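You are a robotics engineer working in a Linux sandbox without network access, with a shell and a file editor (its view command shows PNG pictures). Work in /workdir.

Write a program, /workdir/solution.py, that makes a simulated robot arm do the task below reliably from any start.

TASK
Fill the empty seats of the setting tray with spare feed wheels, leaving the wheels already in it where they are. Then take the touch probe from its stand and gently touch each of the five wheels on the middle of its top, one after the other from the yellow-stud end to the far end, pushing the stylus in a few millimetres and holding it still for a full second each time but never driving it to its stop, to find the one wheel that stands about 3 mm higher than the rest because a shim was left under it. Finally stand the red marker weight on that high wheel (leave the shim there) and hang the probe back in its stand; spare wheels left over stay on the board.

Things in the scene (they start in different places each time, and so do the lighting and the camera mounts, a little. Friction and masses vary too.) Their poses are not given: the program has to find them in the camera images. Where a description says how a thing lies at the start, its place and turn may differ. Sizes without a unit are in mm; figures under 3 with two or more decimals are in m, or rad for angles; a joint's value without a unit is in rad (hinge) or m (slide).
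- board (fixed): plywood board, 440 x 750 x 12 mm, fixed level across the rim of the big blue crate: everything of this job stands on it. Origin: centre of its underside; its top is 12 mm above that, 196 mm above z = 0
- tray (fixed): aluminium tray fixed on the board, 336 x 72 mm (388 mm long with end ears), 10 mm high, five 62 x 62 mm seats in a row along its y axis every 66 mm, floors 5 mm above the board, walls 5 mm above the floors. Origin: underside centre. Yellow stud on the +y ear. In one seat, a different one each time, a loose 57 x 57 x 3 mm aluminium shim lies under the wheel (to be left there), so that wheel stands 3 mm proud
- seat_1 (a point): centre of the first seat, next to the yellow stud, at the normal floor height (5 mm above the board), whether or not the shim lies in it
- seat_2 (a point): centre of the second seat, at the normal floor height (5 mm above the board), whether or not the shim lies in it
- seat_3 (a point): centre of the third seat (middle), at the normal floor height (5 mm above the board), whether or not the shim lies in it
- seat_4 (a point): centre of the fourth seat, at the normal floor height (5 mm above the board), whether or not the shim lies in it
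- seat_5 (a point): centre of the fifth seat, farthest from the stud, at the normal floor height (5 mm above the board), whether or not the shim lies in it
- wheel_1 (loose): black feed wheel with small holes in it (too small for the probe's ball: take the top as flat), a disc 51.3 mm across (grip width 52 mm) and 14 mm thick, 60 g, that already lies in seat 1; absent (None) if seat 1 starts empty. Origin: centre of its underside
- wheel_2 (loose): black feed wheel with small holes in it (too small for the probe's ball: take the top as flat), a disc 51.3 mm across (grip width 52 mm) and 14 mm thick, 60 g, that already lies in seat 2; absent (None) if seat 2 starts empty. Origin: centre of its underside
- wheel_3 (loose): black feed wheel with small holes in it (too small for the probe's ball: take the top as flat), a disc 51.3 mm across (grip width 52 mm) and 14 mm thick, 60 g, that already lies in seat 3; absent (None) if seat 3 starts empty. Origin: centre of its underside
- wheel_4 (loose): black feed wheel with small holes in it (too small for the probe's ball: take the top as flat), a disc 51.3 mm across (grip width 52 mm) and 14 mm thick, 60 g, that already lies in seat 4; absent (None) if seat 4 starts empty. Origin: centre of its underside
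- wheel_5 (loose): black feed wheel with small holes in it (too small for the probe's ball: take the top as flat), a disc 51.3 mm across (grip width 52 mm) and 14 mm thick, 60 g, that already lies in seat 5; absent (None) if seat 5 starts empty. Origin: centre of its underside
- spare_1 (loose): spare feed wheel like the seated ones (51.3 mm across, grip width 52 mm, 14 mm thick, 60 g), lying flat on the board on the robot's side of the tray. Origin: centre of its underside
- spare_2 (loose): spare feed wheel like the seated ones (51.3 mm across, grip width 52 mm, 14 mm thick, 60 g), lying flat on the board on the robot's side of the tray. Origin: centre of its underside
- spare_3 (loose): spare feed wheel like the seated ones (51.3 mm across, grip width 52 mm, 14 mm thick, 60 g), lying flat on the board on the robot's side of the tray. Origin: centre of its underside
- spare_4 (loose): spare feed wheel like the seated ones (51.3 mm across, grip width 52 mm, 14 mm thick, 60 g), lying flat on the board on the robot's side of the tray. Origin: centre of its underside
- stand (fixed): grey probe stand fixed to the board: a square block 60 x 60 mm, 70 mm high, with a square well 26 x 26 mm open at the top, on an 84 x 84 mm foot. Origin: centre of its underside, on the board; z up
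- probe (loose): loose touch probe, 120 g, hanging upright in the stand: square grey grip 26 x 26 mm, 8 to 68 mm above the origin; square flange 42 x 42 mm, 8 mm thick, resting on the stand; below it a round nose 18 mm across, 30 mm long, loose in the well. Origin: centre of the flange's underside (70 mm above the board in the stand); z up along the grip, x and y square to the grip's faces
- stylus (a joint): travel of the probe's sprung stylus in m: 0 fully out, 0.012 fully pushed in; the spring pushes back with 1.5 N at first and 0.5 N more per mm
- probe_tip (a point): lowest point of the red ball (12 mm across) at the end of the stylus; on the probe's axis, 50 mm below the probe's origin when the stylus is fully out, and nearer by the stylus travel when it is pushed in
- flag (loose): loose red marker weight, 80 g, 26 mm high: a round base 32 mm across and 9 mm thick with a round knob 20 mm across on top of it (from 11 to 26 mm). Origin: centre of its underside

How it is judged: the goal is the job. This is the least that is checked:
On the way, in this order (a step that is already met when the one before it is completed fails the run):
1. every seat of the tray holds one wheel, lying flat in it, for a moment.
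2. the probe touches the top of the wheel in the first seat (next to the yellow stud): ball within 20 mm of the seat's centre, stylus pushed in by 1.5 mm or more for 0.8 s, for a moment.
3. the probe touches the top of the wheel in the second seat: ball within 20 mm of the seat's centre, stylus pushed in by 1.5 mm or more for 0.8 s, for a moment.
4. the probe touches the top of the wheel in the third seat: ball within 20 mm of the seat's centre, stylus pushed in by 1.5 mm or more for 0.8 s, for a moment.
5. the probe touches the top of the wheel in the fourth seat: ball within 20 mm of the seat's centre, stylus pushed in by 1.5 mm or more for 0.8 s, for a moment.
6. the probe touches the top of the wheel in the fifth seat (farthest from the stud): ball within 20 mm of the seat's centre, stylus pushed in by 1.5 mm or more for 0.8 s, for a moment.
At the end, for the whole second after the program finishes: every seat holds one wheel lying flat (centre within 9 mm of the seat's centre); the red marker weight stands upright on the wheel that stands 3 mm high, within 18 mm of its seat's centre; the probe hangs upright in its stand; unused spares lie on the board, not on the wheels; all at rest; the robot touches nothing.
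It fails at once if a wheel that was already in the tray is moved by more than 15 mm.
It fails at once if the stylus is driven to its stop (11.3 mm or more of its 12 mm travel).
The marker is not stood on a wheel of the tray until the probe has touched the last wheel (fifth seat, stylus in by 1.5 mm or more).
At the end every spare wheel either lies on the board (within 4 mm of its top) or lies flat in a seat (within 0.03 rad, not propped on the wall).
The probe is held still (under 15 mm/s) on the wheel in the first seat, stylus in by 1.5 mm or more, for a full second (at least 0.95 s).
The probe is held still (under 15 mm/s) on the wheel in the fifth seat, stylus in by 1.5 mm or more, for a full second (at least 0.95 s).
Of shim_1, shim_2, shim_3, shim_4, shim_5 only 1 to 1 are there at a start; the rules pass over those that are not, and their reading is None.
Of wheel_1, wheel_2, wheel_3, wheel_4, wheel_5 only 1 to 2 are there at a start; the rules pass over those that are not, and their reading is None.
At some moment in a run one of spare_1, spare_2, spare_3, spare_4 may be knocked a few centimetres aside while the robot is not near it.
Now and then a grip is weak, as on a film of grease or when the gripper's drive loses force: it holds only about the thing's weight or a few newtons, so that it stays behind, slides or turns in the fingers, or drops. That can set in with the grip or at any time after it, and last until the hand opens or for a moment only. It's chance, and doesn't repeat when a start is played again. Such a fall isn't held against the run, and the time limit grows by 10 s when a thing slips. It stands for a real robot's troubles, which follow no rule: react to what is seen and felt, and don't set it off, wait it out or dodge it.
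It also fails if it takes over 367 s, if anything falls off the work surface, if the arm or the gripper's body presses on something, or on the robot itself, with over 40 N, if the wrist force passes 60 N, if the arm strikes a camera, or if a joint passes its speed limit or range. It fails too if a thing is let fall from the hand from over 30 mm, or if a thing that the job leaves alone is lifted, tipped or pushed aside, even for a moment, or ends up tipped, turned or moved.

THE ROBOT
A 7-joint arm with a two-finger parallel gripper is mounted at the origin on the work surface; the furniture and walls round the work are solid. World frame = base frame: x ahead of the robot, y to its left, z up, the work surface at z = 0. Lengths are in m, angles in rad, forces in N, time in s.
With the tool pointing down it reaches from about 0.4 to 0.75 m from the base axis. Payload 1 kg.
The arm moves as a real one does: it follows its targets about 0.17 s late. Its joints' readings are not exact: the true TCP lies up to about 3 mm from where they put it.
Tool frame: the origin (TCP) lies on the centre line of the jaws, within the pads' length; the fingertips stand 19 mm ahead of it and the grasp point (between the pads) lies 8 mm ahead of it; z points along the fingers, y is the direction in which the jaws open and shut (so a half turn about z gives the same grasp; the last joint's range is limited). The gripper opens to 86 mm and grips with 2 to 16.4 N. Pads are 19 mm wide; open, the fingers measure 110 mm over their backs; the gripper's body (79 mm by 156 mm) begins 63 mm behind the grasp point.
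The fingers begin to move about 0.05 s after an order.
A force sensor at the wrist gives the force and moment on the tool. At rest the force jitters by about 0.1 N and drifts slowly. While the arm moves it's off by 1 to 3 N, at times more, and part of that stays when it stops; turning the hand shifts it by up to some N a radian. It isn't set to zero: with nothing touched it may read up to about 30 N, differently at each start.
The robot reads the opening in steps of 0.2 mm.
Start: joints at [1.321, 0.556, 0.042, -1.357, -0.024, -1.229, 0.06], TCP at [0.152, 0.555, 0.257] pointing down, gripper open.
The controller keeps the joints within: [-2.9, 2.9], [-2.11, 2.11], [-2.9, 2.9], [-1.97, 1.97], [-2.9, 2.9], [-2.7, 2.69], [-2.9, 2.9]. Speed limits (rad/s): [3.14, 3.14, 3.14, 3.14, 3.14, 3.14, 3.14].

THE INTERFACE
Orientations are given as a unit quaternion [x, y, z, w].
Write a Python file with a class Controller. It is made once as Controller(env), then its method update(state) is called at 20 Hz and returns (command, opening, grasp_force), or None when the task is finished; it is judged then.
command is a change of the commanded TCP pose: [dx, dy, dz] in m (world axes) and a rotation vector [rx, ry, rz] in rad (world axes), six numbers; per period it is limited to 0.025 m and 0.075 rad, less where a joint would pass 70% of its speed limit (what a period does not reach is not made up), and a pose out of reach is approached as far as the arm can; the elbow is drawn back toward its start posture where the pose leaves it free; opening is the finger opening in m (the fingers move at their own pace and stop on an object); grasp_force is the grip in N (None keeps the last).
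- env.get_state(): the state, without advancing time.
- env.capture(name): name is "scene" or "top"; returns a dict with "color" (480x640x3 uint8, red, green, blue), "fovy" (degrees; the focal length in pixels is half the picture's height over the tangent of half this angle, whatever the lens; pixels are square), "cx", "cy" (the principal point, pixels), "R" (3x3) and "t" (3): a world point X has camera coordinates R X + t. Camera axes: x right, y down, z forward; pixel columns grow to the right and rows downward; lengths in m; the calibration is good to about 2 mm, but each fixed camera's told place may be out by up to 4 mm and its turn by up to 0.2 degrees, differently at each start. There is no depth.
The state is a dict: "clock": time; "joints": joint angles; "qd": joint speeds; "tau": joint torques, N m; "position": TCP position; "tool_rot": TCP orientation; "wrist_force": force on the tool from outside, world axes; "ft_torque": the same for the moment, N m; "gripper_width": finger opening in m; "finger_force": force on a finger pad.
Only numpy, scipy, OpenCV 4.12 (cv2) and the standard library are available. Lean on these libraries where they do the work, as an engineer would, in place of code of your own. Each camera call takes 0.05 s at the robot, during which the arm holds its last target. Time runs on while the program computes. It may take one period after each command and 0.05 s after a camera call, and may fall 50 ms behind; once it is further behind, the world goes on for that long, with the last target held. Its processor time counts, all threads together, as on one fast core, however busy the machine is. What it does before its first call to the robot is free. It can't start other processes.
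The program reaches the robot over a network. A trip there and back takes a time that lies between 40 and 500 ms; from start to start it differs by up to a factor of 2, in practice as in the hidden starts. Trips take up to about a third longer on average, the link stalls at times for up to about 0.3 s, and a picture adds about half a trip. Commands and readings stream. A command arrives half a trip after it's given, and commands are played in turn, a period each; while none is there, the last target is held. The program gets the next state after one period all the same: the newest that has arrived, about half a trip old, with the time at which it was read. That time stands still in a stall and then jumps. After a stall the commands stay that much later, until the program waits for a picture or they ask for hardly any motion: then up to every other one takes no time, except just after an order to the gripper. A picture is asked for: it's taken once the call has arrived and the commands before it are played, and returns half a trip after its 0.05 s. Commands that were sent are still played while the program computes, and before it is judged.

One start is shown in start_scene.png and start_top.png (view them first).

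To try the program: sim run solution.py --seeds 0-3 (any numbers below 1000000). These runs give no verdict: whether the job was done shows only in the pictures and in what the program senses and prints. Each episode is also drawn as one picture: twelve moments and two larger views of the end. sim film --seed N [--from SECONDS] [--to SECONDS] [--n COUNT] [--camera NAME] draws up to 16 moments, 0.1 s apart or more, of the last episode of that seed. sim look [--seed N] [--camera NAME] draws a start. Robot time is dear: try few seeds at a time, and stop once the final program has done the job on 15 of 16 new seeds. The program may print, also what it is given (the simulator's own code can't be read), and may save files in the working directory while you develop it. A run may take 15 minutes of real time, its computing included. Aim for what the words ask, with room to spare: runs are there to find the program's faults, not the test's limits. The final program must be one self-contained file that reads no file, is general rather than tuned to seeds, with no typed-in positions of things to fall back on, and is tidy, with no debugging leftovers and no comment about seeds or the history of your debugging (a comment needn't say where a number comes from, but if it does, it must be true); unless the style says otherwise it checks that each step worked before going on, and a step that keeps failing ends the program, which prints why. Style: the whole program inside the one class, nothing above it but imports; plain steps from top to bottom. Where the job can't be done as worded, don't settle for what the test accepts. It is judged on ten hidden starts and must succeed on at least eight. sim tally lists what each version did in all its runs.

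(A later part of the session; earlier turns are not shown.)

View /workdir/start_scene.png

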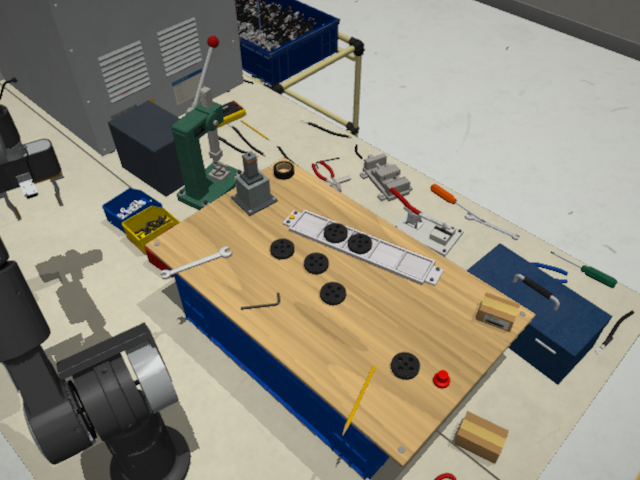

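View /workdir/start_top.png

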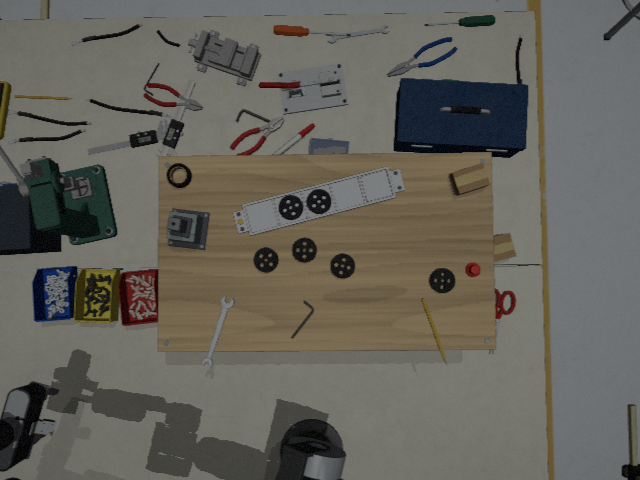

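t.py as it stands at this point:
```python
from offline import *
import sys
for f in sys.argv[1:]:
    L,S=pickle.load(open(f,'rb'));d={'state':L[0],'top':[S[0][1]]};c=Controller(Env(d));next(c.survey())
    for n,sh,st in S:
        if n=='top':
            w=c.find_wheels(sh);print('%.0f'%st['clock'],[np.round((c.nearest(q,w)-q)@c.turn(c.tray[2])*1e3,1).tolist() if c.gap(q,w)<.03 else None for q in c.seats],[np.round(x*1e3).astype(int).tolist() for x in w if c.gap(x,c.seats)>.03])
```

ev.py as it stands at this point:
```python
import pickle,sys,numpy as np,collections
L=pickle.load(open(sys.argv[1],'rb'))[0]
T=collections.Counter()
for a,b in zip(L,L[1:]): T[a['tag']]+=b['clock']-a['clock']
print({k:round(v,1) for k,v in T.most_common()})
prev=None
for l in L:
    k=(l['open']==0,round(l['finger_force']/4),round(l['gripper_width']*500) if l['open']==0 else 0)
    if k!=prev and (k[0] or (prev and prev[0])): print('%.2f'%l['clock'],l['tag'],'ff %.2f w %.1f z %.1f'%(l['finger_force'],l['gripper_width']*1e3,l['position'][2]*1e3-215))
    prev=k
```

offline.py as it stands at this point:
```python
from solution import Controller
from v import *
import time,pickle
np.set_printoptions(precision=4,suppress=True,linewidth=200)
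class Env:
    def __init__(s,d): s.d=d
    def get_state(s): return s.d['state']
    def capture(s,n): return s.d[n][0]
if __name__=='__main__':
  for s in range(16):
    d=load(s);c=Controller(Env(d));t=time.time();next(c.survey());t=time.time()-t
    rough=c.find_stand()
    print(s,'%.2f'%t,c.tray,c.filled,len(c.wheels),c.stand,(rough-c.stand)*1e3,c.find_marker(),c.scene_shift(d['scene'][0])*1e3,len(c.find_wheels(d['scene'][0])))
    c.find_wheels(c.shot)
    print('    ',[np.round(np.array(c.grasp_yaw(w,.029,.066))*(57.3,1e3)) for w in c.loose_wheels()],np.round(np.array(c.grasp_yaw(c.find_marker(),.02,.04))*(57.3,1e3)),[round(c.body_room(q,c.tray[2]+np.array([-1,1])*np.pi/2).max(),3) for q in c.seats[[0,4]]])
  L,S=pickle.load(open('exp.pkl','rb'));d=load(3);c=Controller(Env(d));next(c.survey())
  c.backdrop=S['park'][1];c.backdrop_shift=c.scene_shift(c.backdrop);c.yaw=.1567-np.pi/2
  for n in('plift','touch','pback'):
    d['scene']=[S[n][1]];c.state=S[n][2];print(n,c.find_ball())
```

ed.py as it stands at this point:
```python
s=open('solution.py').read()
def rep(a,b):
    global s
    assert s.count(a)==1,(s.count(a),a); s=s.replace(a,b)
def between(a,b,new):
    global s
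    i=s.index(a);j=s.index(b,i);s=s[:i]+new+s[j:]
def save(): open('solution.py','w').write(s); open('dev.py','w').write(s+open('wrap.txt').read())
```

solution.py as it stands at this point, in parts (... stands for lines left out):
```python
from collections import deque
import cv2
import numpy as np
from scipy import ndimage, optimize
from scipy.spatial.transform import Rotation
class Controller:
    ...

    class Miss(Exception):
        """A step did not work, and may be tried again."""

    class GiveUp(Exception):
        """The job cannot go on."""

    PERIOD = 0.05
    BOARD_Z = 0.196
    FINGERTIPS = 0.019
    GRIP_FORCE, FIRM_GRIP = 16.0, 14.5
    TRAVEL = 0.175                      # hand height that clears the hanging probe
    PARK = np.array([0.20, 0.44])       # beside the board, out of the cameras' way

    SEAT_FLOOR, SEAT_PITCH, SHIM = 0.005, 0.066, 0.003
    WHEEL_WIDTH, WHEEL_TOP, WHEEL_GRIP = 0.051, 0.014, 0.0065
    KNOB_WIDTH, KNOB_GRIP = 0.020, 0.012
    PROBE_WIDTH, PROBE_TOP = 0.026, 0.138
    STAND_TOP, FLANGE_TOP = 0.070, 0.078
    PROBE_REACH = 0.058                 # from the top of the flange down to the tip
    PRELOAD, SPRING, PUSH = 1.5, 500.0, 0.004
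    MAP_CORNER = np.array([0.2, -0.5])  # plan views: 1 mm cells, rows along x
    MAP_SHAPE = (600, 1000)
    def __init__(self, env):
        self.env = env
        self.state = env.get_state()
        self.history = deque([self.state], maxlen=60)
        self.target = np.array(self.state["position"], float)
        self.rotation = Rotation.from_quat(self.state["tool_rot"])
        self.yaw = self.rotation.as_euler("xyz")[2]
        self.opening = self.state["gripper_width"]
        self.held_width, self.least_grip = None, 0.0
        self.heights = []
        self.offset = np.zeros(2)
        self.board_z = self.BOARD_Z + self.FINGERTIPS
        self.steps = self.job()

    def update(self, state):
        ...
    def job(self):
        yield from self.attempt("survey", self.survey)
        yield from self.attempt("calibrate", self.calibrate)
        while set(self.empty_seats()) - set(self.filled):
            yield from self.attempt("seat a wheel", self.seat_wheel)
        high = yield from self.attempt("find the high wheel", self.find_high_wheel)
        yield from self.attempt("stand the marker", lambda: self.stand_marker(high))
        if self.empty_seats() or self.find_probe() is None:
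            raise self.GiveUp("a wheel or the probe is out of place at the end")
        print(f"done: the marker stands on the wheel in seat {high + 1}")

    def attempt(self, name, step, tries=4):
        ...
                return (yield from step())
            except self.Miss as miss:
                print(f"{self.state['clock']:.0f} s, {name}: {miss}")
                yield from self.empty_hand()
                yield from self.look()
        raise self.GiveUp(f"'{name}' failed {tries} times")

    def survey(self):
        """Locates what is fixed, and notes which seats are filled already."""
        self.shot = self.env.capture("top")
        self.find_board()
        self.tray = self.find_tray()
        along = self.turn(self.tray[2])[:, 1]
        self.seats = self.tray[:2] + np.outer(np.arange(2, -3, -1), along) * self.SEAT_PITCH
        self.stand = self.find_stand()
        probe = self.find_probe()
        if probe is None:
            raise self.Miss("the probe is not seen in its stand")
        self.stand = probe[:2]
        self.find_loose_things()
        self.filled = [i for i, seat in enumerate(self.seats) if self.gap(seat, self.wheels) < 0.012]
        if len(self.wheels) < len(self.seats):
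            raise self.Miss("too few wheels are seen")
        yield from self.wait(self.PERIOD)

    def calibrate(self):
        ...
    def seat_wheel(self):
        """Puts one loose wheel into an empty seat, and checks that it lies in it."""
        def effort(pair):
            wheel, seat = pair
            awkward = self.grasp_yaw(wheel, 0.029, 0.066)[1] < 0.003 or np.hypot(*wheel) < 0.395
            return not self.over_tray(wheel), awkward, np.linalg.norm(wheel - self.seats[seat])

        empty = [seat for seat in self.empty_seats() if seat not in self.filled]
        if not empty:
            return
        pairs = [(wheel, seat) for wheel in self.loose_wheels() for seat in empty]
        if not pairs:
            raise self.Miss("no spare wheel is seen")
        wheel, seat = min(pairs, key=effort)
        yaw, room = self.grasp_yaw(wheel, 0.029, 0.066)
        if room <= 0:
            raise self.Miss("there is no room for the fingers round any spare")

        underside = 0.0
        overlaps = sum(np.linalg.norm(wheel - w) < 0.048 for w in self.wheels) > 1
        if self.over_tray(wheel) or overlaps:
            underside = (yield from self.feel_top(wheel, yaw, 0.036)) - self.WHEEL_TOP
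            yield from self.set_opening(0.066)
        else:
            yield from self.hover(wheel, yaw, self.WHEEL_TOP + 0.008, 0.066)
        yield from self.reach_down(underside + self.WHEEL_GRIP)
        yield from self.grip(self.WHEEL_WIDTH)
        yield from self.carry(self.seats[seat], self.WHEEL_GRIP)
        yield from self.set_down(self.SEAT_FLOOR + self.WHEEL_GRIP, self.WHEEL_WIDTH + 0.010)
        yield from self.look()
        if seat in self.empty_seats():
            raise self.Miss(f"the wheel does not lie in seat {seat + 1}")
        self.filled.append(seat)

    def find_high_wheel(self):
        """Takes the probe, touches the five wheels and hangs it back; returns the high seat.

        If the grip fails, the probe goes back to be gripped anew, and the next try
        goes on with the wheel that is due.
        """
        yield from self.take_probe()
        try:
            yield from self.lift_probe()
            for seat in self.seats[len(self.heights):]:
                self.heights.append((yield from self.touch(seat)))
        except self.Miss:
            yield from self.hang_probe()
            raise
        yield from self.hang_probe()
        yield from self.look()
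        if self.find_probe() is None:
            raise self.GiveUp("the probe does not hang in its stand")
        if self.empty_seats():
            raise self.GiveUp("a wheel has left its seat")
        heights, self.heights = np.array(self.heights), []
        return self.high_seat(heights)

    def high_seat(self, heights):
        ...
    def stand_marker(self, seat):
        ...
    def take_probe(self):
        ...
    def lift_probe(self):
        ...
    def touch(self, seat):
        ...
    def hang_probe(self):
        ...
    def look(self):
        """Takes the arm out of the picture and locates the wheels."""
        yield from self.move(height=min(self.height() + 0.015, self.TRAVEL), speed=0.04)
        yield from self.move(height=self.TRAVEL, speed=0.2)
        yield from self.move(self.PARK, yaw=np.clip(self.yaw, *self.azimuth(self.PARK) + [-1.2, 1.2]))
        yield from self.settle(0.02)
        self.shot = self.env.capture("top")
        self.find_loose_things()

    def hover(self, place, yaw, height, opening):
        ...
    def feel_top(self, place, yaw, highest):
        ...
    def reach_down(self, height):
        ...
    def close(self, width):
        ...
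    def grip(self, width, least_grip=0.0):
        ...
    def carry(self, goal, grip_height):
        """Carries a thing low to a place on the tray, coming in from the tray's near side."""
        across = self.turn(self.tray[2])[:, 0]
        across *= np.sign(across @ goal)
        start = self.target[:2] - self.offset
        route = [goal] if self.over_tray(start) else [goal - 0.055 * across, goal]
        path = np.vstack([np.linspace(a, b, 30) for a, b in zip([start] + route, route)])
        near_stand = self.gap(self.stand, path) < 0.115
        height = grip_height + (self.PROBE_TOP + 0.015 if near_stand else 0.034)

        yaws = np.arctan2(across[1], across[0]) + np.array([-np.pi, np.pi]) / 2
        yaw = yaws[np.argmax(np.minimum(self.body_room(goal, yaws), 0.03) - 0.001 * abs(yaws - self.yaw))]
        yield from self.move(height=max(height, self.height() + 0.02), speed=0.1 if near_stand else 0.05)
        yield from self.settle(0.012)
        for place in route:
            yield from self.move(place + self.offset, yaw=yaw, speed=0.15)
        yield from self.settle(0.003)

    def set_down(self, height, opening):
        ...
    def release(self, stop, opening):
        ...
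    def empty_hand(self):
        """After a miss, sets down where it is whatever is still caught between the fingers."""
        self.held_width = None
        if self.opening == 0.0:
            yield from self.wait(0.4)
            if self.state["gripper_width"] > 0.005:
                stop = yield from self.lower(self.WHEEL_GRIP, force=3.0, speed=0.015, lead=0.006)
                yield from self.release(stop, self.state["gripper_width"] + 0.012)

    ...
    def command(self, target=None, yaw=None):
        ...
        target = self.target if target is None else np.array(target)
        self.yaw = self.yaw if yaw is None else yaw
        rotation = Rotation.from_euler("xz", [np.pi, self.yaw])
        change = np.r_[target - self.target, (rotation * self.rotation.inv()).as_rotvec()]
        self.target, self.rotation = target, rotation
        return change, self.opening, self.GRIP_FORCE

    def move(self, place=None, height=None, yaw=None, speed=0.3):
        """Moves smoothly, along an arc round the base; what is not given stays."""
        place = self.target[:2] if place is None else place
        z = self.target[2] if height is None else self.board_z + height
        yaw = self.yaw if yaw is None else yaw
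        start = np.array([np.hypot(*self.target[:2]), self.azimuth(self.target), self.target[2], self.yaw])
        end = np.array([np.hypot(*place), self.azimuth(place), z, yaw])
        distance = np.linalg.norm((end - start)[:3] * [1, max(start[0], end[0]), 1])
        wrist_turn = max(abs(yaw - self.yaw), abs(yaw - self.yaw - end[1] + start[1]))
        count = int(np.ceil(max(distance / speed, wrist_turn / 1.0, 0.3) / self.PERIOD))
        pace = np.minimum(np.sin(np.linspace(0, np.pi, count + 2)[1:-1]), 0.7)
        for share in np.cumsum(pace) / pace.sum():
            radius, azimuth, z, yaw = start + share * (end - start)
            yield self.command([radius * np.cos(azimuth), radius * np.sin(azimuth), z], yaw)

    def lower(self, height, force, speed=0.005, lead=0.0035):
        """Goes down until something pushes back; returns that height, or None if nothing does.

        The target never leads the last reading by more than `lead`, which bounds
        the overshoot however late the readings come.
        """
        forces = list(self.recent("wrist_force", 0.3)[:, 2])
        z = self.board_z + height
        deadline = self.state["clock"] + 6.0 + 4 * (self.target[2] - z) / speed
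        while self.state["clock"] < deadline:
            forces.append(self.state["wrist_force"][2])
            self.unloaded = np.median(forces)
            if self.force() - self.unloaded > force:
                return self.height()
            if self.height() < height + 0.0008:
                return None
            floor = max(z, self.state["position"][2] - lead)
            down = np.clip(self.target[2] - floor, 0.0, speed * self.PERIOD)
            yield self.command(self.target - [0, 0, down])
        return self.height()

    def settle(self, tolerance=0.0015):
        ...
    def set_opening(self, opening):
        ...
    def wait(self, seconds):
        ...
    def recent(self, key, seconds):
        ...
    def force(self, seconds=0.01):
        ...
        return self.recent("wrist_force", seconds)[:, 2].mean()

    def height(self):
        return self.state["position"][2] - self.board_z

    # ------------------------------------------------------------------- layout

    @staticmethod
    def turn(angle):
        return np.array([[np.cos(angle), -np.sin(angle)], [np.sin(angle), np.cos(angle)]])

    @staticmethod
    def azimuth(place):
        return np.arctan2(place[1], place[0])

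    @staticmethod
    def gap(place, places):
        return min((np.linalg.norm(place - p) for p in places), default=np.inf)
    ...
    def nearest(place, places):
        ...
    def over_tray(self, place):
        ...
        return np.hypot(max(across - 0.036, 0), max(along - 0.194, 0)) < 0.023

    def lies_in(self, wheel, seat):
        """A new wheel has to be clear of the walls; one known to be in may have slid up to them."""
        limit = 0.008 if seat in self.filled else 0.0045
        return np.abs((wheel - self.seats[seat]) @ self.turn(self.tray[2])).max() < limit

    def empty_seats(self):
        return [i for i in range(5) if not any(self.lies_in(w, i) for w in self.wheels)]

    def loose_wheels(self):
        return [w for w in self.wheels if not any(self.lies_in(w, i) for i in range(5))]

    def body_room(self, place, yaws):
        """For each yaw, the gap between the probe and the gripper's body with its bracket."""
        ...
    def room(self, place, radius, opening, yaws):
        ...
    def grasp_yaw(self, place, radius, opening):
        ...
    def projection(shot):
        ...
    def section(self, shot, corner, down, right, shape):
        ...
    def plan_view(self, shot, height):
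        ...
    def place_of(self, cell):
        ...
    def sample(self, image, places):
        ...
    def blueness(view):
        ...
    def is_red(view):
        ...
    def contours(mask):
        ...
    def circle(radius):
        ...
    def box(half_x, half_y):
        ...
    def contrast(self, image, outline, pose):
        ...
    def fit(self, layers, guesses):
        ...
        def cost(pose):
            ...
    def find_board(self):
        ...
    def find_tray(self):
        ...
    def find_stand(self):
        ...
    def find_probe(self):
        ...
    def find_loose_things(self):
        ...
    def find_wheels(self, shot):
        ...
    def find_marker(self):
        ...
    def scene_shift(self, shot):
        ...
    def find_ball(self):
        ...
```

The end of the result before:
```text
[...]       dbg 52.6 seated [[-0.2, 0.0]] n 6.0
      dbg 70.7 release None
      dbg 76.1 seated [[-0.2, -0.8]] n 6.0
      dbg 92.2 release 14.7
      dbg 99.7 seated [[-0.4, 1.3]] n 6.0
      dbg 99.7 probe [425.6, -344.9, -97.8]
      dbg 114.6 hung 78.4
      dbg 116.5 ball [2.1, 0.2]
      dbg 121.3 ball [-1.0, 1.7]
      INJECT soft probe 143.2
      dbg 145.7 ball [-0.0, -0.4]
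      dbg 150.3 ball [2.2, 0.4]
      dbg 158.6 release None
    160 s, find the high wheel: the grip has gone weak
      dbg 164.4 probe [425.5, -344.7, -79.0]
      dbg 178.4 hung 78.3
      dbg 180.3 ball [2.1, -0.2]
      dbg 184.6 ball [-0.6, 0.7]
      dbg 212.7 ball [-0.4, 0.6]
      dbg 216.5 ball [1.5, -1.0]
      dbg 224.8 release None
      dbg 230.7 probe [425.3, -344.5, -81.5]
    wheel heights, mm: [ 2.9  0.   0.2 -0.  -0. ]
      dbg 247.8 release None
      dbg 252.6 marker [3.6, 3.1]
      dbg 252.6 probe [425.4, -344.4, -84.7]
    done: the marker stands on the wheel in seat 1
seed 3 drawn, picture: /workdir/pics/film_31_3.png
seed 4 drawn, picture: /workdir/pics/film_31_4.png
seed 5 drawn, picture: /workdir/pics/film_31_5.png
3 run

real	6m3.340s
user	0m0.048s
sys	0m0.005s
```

```bash
cd /workdir; python3 t.py logs/5ea21e.pkl | cut -c1-200; python3 ev.py logs/5ea21e.pkl | grep -v "close ff 0" | cut -c1-100;python3 ev.py logs/5abaa7.pkl | grep -v "close ff 0"| cut -c1-100; python3 -c "
from offline import *
L,S=pickle.load(open('logs/5ea21e.pkl','rb'))
T=[x for x in S if x[0]=='top']
ims=[]
for n,sh,st in [T[i] for i in (2,3,4,-1)]:
    im=cv2.convertScaleAbs(ortho(sh,.205,.46,.66,-.22,.22,.0005),alpha=1.7);cv2.putText(im,'%.0f'%st['clock'],(5,20),0,.7,0);ims.append(im)
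cv2.imwrite('m.png',np.vstack([np.hstack(ims[:2]),np.hstack(ims[2:])]))"
```

View /workdir/m.png

View /workdir/pics/film_31_4.png

```text
0 [[0.1, -0.3], None, [1.6, 0.4], None, None] [[384, -166], [426, 44], [454, -44], [517, 186]]
30 [[-0.1, -0.4], None, [1.7, 0.5], None, None] [[384, -166], [426, 44], [453, -43], [517, 186]]
55 [[-0.2, -0.3], None, [1.6, 0.4], None, None] [[384, -166], [426, 44], [517, 186], [525, -54]]
77 [[-0.1, -0.4], None, [1.7, 0.4], None, None] [[384, -166], [426, 44], [501, -49], [517, 186]]
101 [[0.1, -0.3], None, [1.6, 0.4], [-1.3, -1.4], None] [[384, -166], [426, 44], [517, 186]]
123 [[0.1, -0.3], [-0.1, 0.2], [1.7, 0.4], [-1.2, -1.3], None] [[384, -166], [426, 44]]
137 [[0.1, -0.3], [-0.0, 0.2], [1.5, 0.4], [-1.3, -1.3], None] [[381, -163], [426, 44]]
163 [[-0.0, -0.3], [-0.0, 0.3], [1.6, 0.4], [-1.4, -1.3], [-0.9, -1.3]] [[426, 44]]
244 [[-1.1, -1.0], [-2.3, 1.0], [0.7, 0.2], [-2.8, -1.9], [-2.7, -2.0]] [[426, 44]]
272 [[-1.1, -0.8], [-2.4, 1.0], [0.6, 0.2], [-2.8, -1.9], [-5.4, -2.4]] [[426, 44]]
273 [[-1.2, -1.0], [-2.3, 1.0], [0.5, 0.1], [-2.8, -1.9], [-5.4, -2.4]] [[426, 44]]
275 [[-1.1, -1.0], [-2.3, 1.0], [0.7, 0.1], [-2.8, -1.9], [-5.4, -2.4]] [[426, 44]]
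276 [[-1.1, -0.7], [-2.3, 1.0], [0.5, 0.1], [-2.7, -1.9], [-5.4, -2.4]] [[426, 44]]
{'lower': 66.5, 'hover': 56.5, 'look': 42.1, 'touch': 33.2, 'release': 19.7, 'carry': 18.8, 'close':
17.17 close ff 16.03 w 50.2 z 6.0
17.46 calibrate ff 16.00 w 50.2 z 5.9
25.11 close ff 16.07 w 50.4 z 6.1
25.36 calibrate ff 15.99 w 50.4 z 6.1
39.25 close ff 15.98 w 50.1 z 6.2
41.85 carry ff 0.00 w 51.3 z 43.2
41.90 empty_hand ff 0.00 w 55.6 z 43.3
41.95 empty_hand ff 0.00 w 57.1 z 43.2
42.10 empty_hand ff 0.00 w 56.7 z 42.0
42.14 empty_hand ff 0.00 w 51.8 z 41.7
42.19 empty_hand ff 0.00 w 44.0 z 41.5
42.25 empty_hand ff 0.00 w 33.9 z 41.4
42.29 empty_hand ff 0.00 w 26.4 z 41.3
42.35 lower ff 0.00 w 15.9 z 41.2
42.40 lower ff 0.00 w 6.9 z 41.0
42.45 lower ff 0.00 w 2.4 z 40.9
42.50 lower ff 0.00 w 0.8 z 40.8
44.96 release ff 2.43 w 0.5 z 19.6
45.25 release ff 6.36 w 0.5 z 19.3
45.95 release ff 5.83 w 0.5 z 19.3
50.19 release ff 3.56 w 0.5 z 19.5
71.78 close ff 1.74 w 40.5 z 16.5
71.83 close ff 13.22 w 34.5 z 17.1
71.92 close ff 14.40 w 33.4 z 17.5
71.98 close ff 13.87 w 33.4 z 17.5
72.04 close ff 14.25 w 33.4 z 17.5
72.13 close ff 14.16 w 33.4 z 17.5
86.44 close ff 3.14 w 51.0 z 5.2
86.48 close ff 15.98 w 50.6 z 5.2
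95.84 release ff 15.96 w 50.6 z 11.9
110.15 close ff 16.00 w 50.4 z 5.7
118.21 release ff 16.00 w 50.4 z 12.2
131.48 close ff 16.00 w 50.1 z 6.2
132.47 carry ff 15.63 w 48.8 z 10.5
132.53 empty_hand ff 0.00 w 33.8 z 15.2
132.58 empty_hand ff 0.00 w 15.7 z 18.9
132.63 empty_hand ff 0.00 w 5.5 z 22.3
132.69 empty_hand ff 0.00 w 1.6 z 26.3
132.73 empty_hand ff 0.00 w 0.6 z 29.1
137.09 hover ff 0.00 w 0.5 z 175.5
145.82 close ff 16.00 w 49.8 z 6.2
158.47 release ff 16.09 w 49.8 z 14.1
176.49 close ff 4.18 w 33.0 z 77.2
176.68 close ff 4.68 w 30.8 z 77.2
176.74 close ff 7.08 w 27.0 z 77.4
176.79 close ff 18.05 w 25.9 z 77.4
176.82 close ff 17.96 w 25.9 z 77.4
176.89 close ff 18.04 w 25.9 z 77.4
177.34 lift_probe ff 17.93 w 25.9 z 77.4
238.73 release ff 17.28 w 25.9 z 78.7
253.73 close ff 16.01 w 19.6 z 11.2
258.30 carry ff 0.00 w 21.7 z 46.9
258.35 empty_hand ff 0.00 w 28.3 z 47.5
258.39 empty_hand ff 0.00 w 34.5 z 47.6
258.44 empty_hand ff 0.00 w 38.2 z 47.0
258.49 empty_hand ff 0.00 w 39.4 z 46.5
258.69 empty_hand ff 0.00 w 38.6 z 45.0
258.75 lower ff 0.00 w 31.4 z 44.7
258.79 lower ff 0.00 w 24.6 z 45.0
258.85 lower ff 0.00 w 14.4 z 45.5
258.89 lower ff 0.00 w 7.1 z 45.7
258.95 lower ff 0.00 w 2.0 z 45.9
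258.99 lower ff 0.00 w 0.8 z 45.8
261.69 release ff 2.05 w 0.5 z 21.5
261.99 release ff 6.44 w 0.5 z 21.4
262.78 release ff 5.84 w 0.5 z 21.4
266.95 release ff 2.62 w 0.5 z 21.4
{'lower': 51.5, 'hover': 44.4, 'touch': 32.7, 'look': 31.0, 'carry': 14.0, 'close': 8.9, 'release': 
15.21 close ff 16.06 w 50.6 z 6.2
15.46 calibrate ff 15.99 w 50.4 z 6.2
23.60 close ff 9.59 w 50.6 z 6.2
23.65 close ff 16.00 w 50.2 z 6.2
23.90 close ff 5.12 w 50.6 z 6.2
24.16 calibrate ff 3.83 w 50.7 z 6.3
48.38 close ff 12.79 w 50.6 z 5.8
48.43 close ff 15.94 w 50.2 z 5.8
55.93 release ff 15.91 w 50.2 z 11.8
68.38 close ff 16.01 w 50.2 z 6.0
68.57 close ff 10.44 w 50.4 z 6.0
68.61 close ff 9.34 w 50.4 z 6.0
68.83 grip ff 9.12 w 50.6 z 6.0
69.97 close ff 11.86 w 50.6 z 5.7
70.03 close ff 15.99 w 50.2 z 5.7
70.52 carry ff 13.11 w 50.4 z 5.7
70.56 carry ff 8.97 w 50.6 z 5.7
70.92 empty_hand ff 0.00 w 36.1 z 15.3
70.97 empty_hand ff 0.00 w 17.9 z 18.6
71.02 empty_hand ff 0.00 w 6.3 z 21.1
71.07 empty_hand ff 0.00 w 2.2 z 24.0
71.11 empty_hand ff 0.00 w 0.9 z 26.7
74.62 hover ff 0.00 w 0.5 z 176.7
81.90 close ff 16.08 w 50.4 z 6.0
92.14 release ff 15.99 w 50.2 z 18.2
103.55 close ff 16.04 w 50.4 z 6.1
111.40 release ff 15.95 w 50.2 z 11.8
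129.49 close ff 4.28 w 33.0 z 77.3
129.69 close ff 4.25 w 30.1 z 77.3
129.74 close ff 4.22 w 27.5 z 77.3
129.79 close ff 16.33 w 26.2 z 77.4
189.52 release ff 16.35 w 26.2 z 78.7
204.44 close ff 16.01 w 19.6 z 11.2
210.64 release ff 15.99 w 19.6 z 34.3
```

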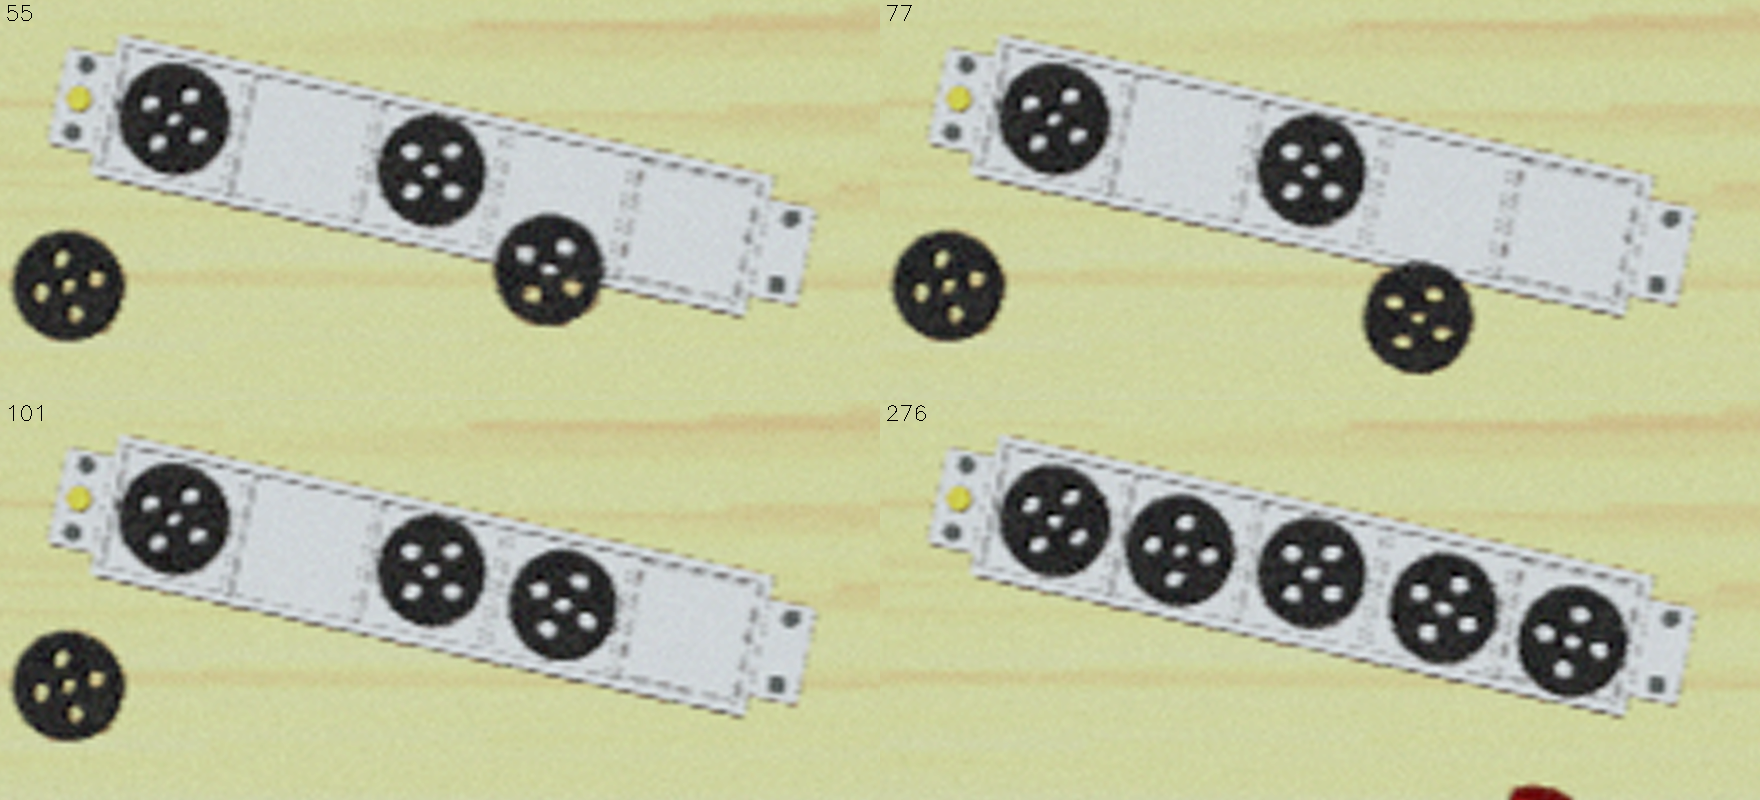

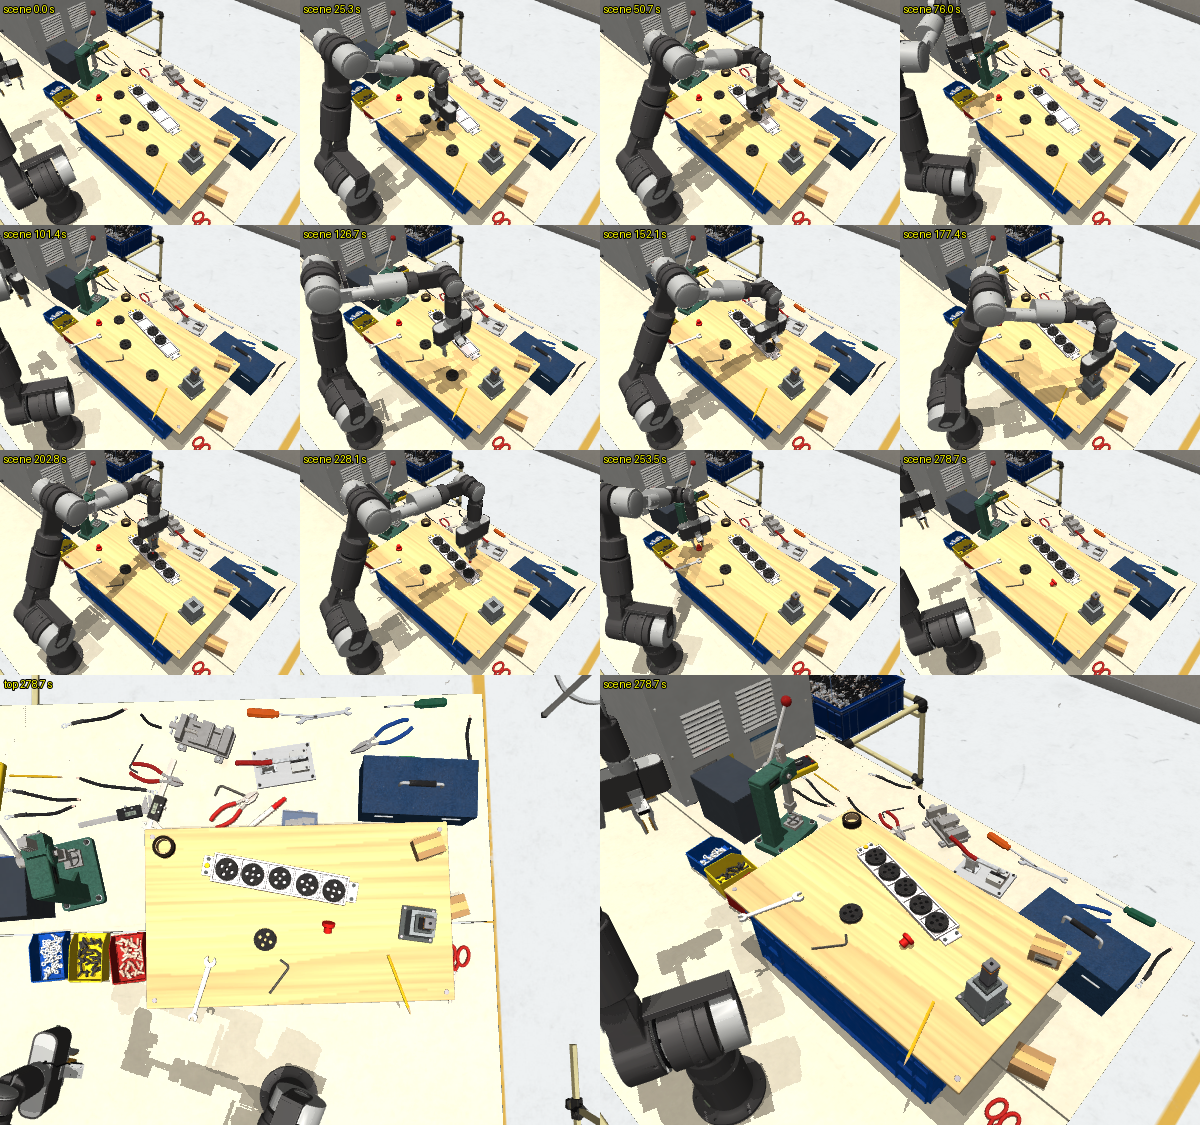

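```bash
cd /workdir; python3 - <<'E'
from ed import *
rep("            yield from self.wait(0.4)\n","            yield from self.wait(0.8)\n")
rep('''        while set(self.empty_seats()) - set(self.filled):
''','''        while self.empty_seats():
''')
rep('''        if self.empty_seats() or self.find_probe() is None:
            raise self.GiveUp("a wheel or the probe is out of place at the end")
''','''        self.check_in_place()
''')
rep('''        if self.find_probe() is None:
            raise self.GiveUp("the probe does not hang in its stand")
        if self.empty_seats():
            raise self.GiveUp("a wheel has left its seat")
''','''        self.check_in_place()
''')
rep('''            yield from self.attempt("seat a wheel", self.seat_wheel)
''','''            yield from self.attempt("seat a wheel", self.seat_wheel)
        self.check_in_place()
''')
rep('''    def survey(self):''','''    def check_in_place(self):
        """Ends the job unless the last picture shows a full, tidy tray and the hanging probe."""
        if not all(self.seen_in(seat) for seat in range(5)):
            raise self.GiveUp("a wheel is not seen in its seat")
        if any(self.over_tray(wheel) for wheel in self.loose_wheels()):
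            raise self.GiveUp("a spare lies on the tray")
        if self.find_probe() is None:
            raise self.GiveUp("the probe does not hang in its stand")

    def survey(self):''')
rep("self.filled = [i for i, seat in enumerate(self.seats) if self.gap(seat, self.wheels) < 0.012]","self.filled = {i for i, seat in enumerate(self.seats) if self.gap(seat, self.wheels) < 0.008}")
rep("        self.heights = []\n        self.offset","        self.filled, self.heights = set(), []\n        self.offset")
rep("empty = [seat for seat in self.empty_seats() if seat not in self.filled]","empty = self.empty_seats()")
rep("        self.filled.append(seat)\n","")
rep('''    def empty_seats(self):
        return [i for i in range(5) if not any(self.lies_in(w, i) for w in self.wheels)]
''','''    def seen_in(self, seat):
        return any(self.lies_in(wheel, seat) for wheel in self.wheels)

    def empty_seats(self):
        return [seat for seat in range(5) if seat not in self.filled]
''')
rep('''        self.find_loose_things()

    def hover''','''        self.find_loose_things()
        self.filled.update(filter(self.seen_in, self.empty_seats()))

    def hover''')
rep("path = np.vstack([np.linspace(a, b, 30) for a, b in zip([start] + route, route)])","path = np.vstack([self.arc(a, b, np.linspace(0, 1, 30)) for a, b in zip([start] + route, route)])")
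between('''        start = np.array([np.hypot(*self.target[:2])''','''    def lower(''','''        start_z, start_yaw = self.target[2], self.yaw
        legs = np.diff(self.arc(self.target[:2], place, np.linspace(0, 1, 10)), axis=0)
        distance = np.hypot(np.linalg.norm(legs, axis=1).sum(), z - start_z)
        swing = self.azimuth(place) - self.azimuth(self.target)
        wrist_turn = max(abs(yaw - start_yaw), abs(yaw - start_yaw - swing))
        count = int(np.ceil(max(distance / speed, wrist_turn / self.TURN_RATE, 0.3) / self.PERIOD))
        pace = np.minimum(np.sin(np.linspace(0, np.pi, count + 2)[1:-1]), 0.7)
        shares = np.cumsum(pace) / pace.sum()
        for (x, y), share in zip(self.arc(self.target[:2], place, shares), shares):
            yield self.command([x, y, start_z + share * (z - start_z)], start_yaw + share * (yaw - start_yaw))

''')
rep("    PERIOD = 0.05\n","    PERIOD = 0.05\n    TURN_RATE = 1.0\n")
rep('''    @staticmethod
    def gap(''','''    def arc(self, start, end, shares):
        """Places at those shares of the way round the base from start to end."""
        radii = np.interp(shares, [0, 1], [np.hypot(*start), np.hypot(*end)])
        azimuths = np.interp(shares, [0, 1], [self.azimuth(start), self.azimuth(end)])
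        return radii[:, None] * np.column_stack([np.cos(azimuths), np.sin(azimuths)])

    @staticmethod
    def gap(''')
rep("yaw=None, speed=0.3):","yaw=None, speed=0.28):")
save()
E
sed -i "s/s.pulse=2; s.po=.0266/s.pulse=2; s.po=.029/; s/and s.once('aim off')/and False/; s/'5ea21e':'A','1b6a10':'B'/'5ea21e':'C'/" inj.txt; cat dev.py inj.txt > inj.py; sim run inj.py --seeds 4
```

```text
seed 4: ran (127.29 s, 1.82 s of it while the program computed)
  peaks (forces smoothed over 0.04 s; joint_speed as a share of its limit): {'wrist_N': 14.92, 'joint_speed': 0.42}
  printed:
    logs/5ea21e.pkl
      dbg 0.0 probe [452.1, -326.4, -150.1]
      dbg 31.7 offset [2.6, -1.8] dz -0.5
      INJECT wrong place 31.7
      dbg 47.9 release None
      dbg 52.9 seated [[-0.1, -0.2]] n 6.0
      dbg 68.5 release None
      dbg 73.0 seated [[0.2, 0.2]] n 6.0
      dbg 89.6 release 14.8
      dbg 97.8 seated [[-0.7, -0.7]] n 6.0
      dbg 97.8 probe [452.0, -326.5, -158.0]
      dbg 97.8 probe [452.0, -326.5, -158.0]
      dbg 111.7 hung 78.3
      dbg 113.6 ball [2.2, -2.4]
      INJECT probe slips 114.7
      dbg 116.0 ball None
    119 s, find the high wheel: the grip has gone weak
      dbg 124.8 probe None
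    stopped: the probe does not hang in its stand
seed 4 drawn, picture: /workdir/pics/film_32_4.png
1 run
```

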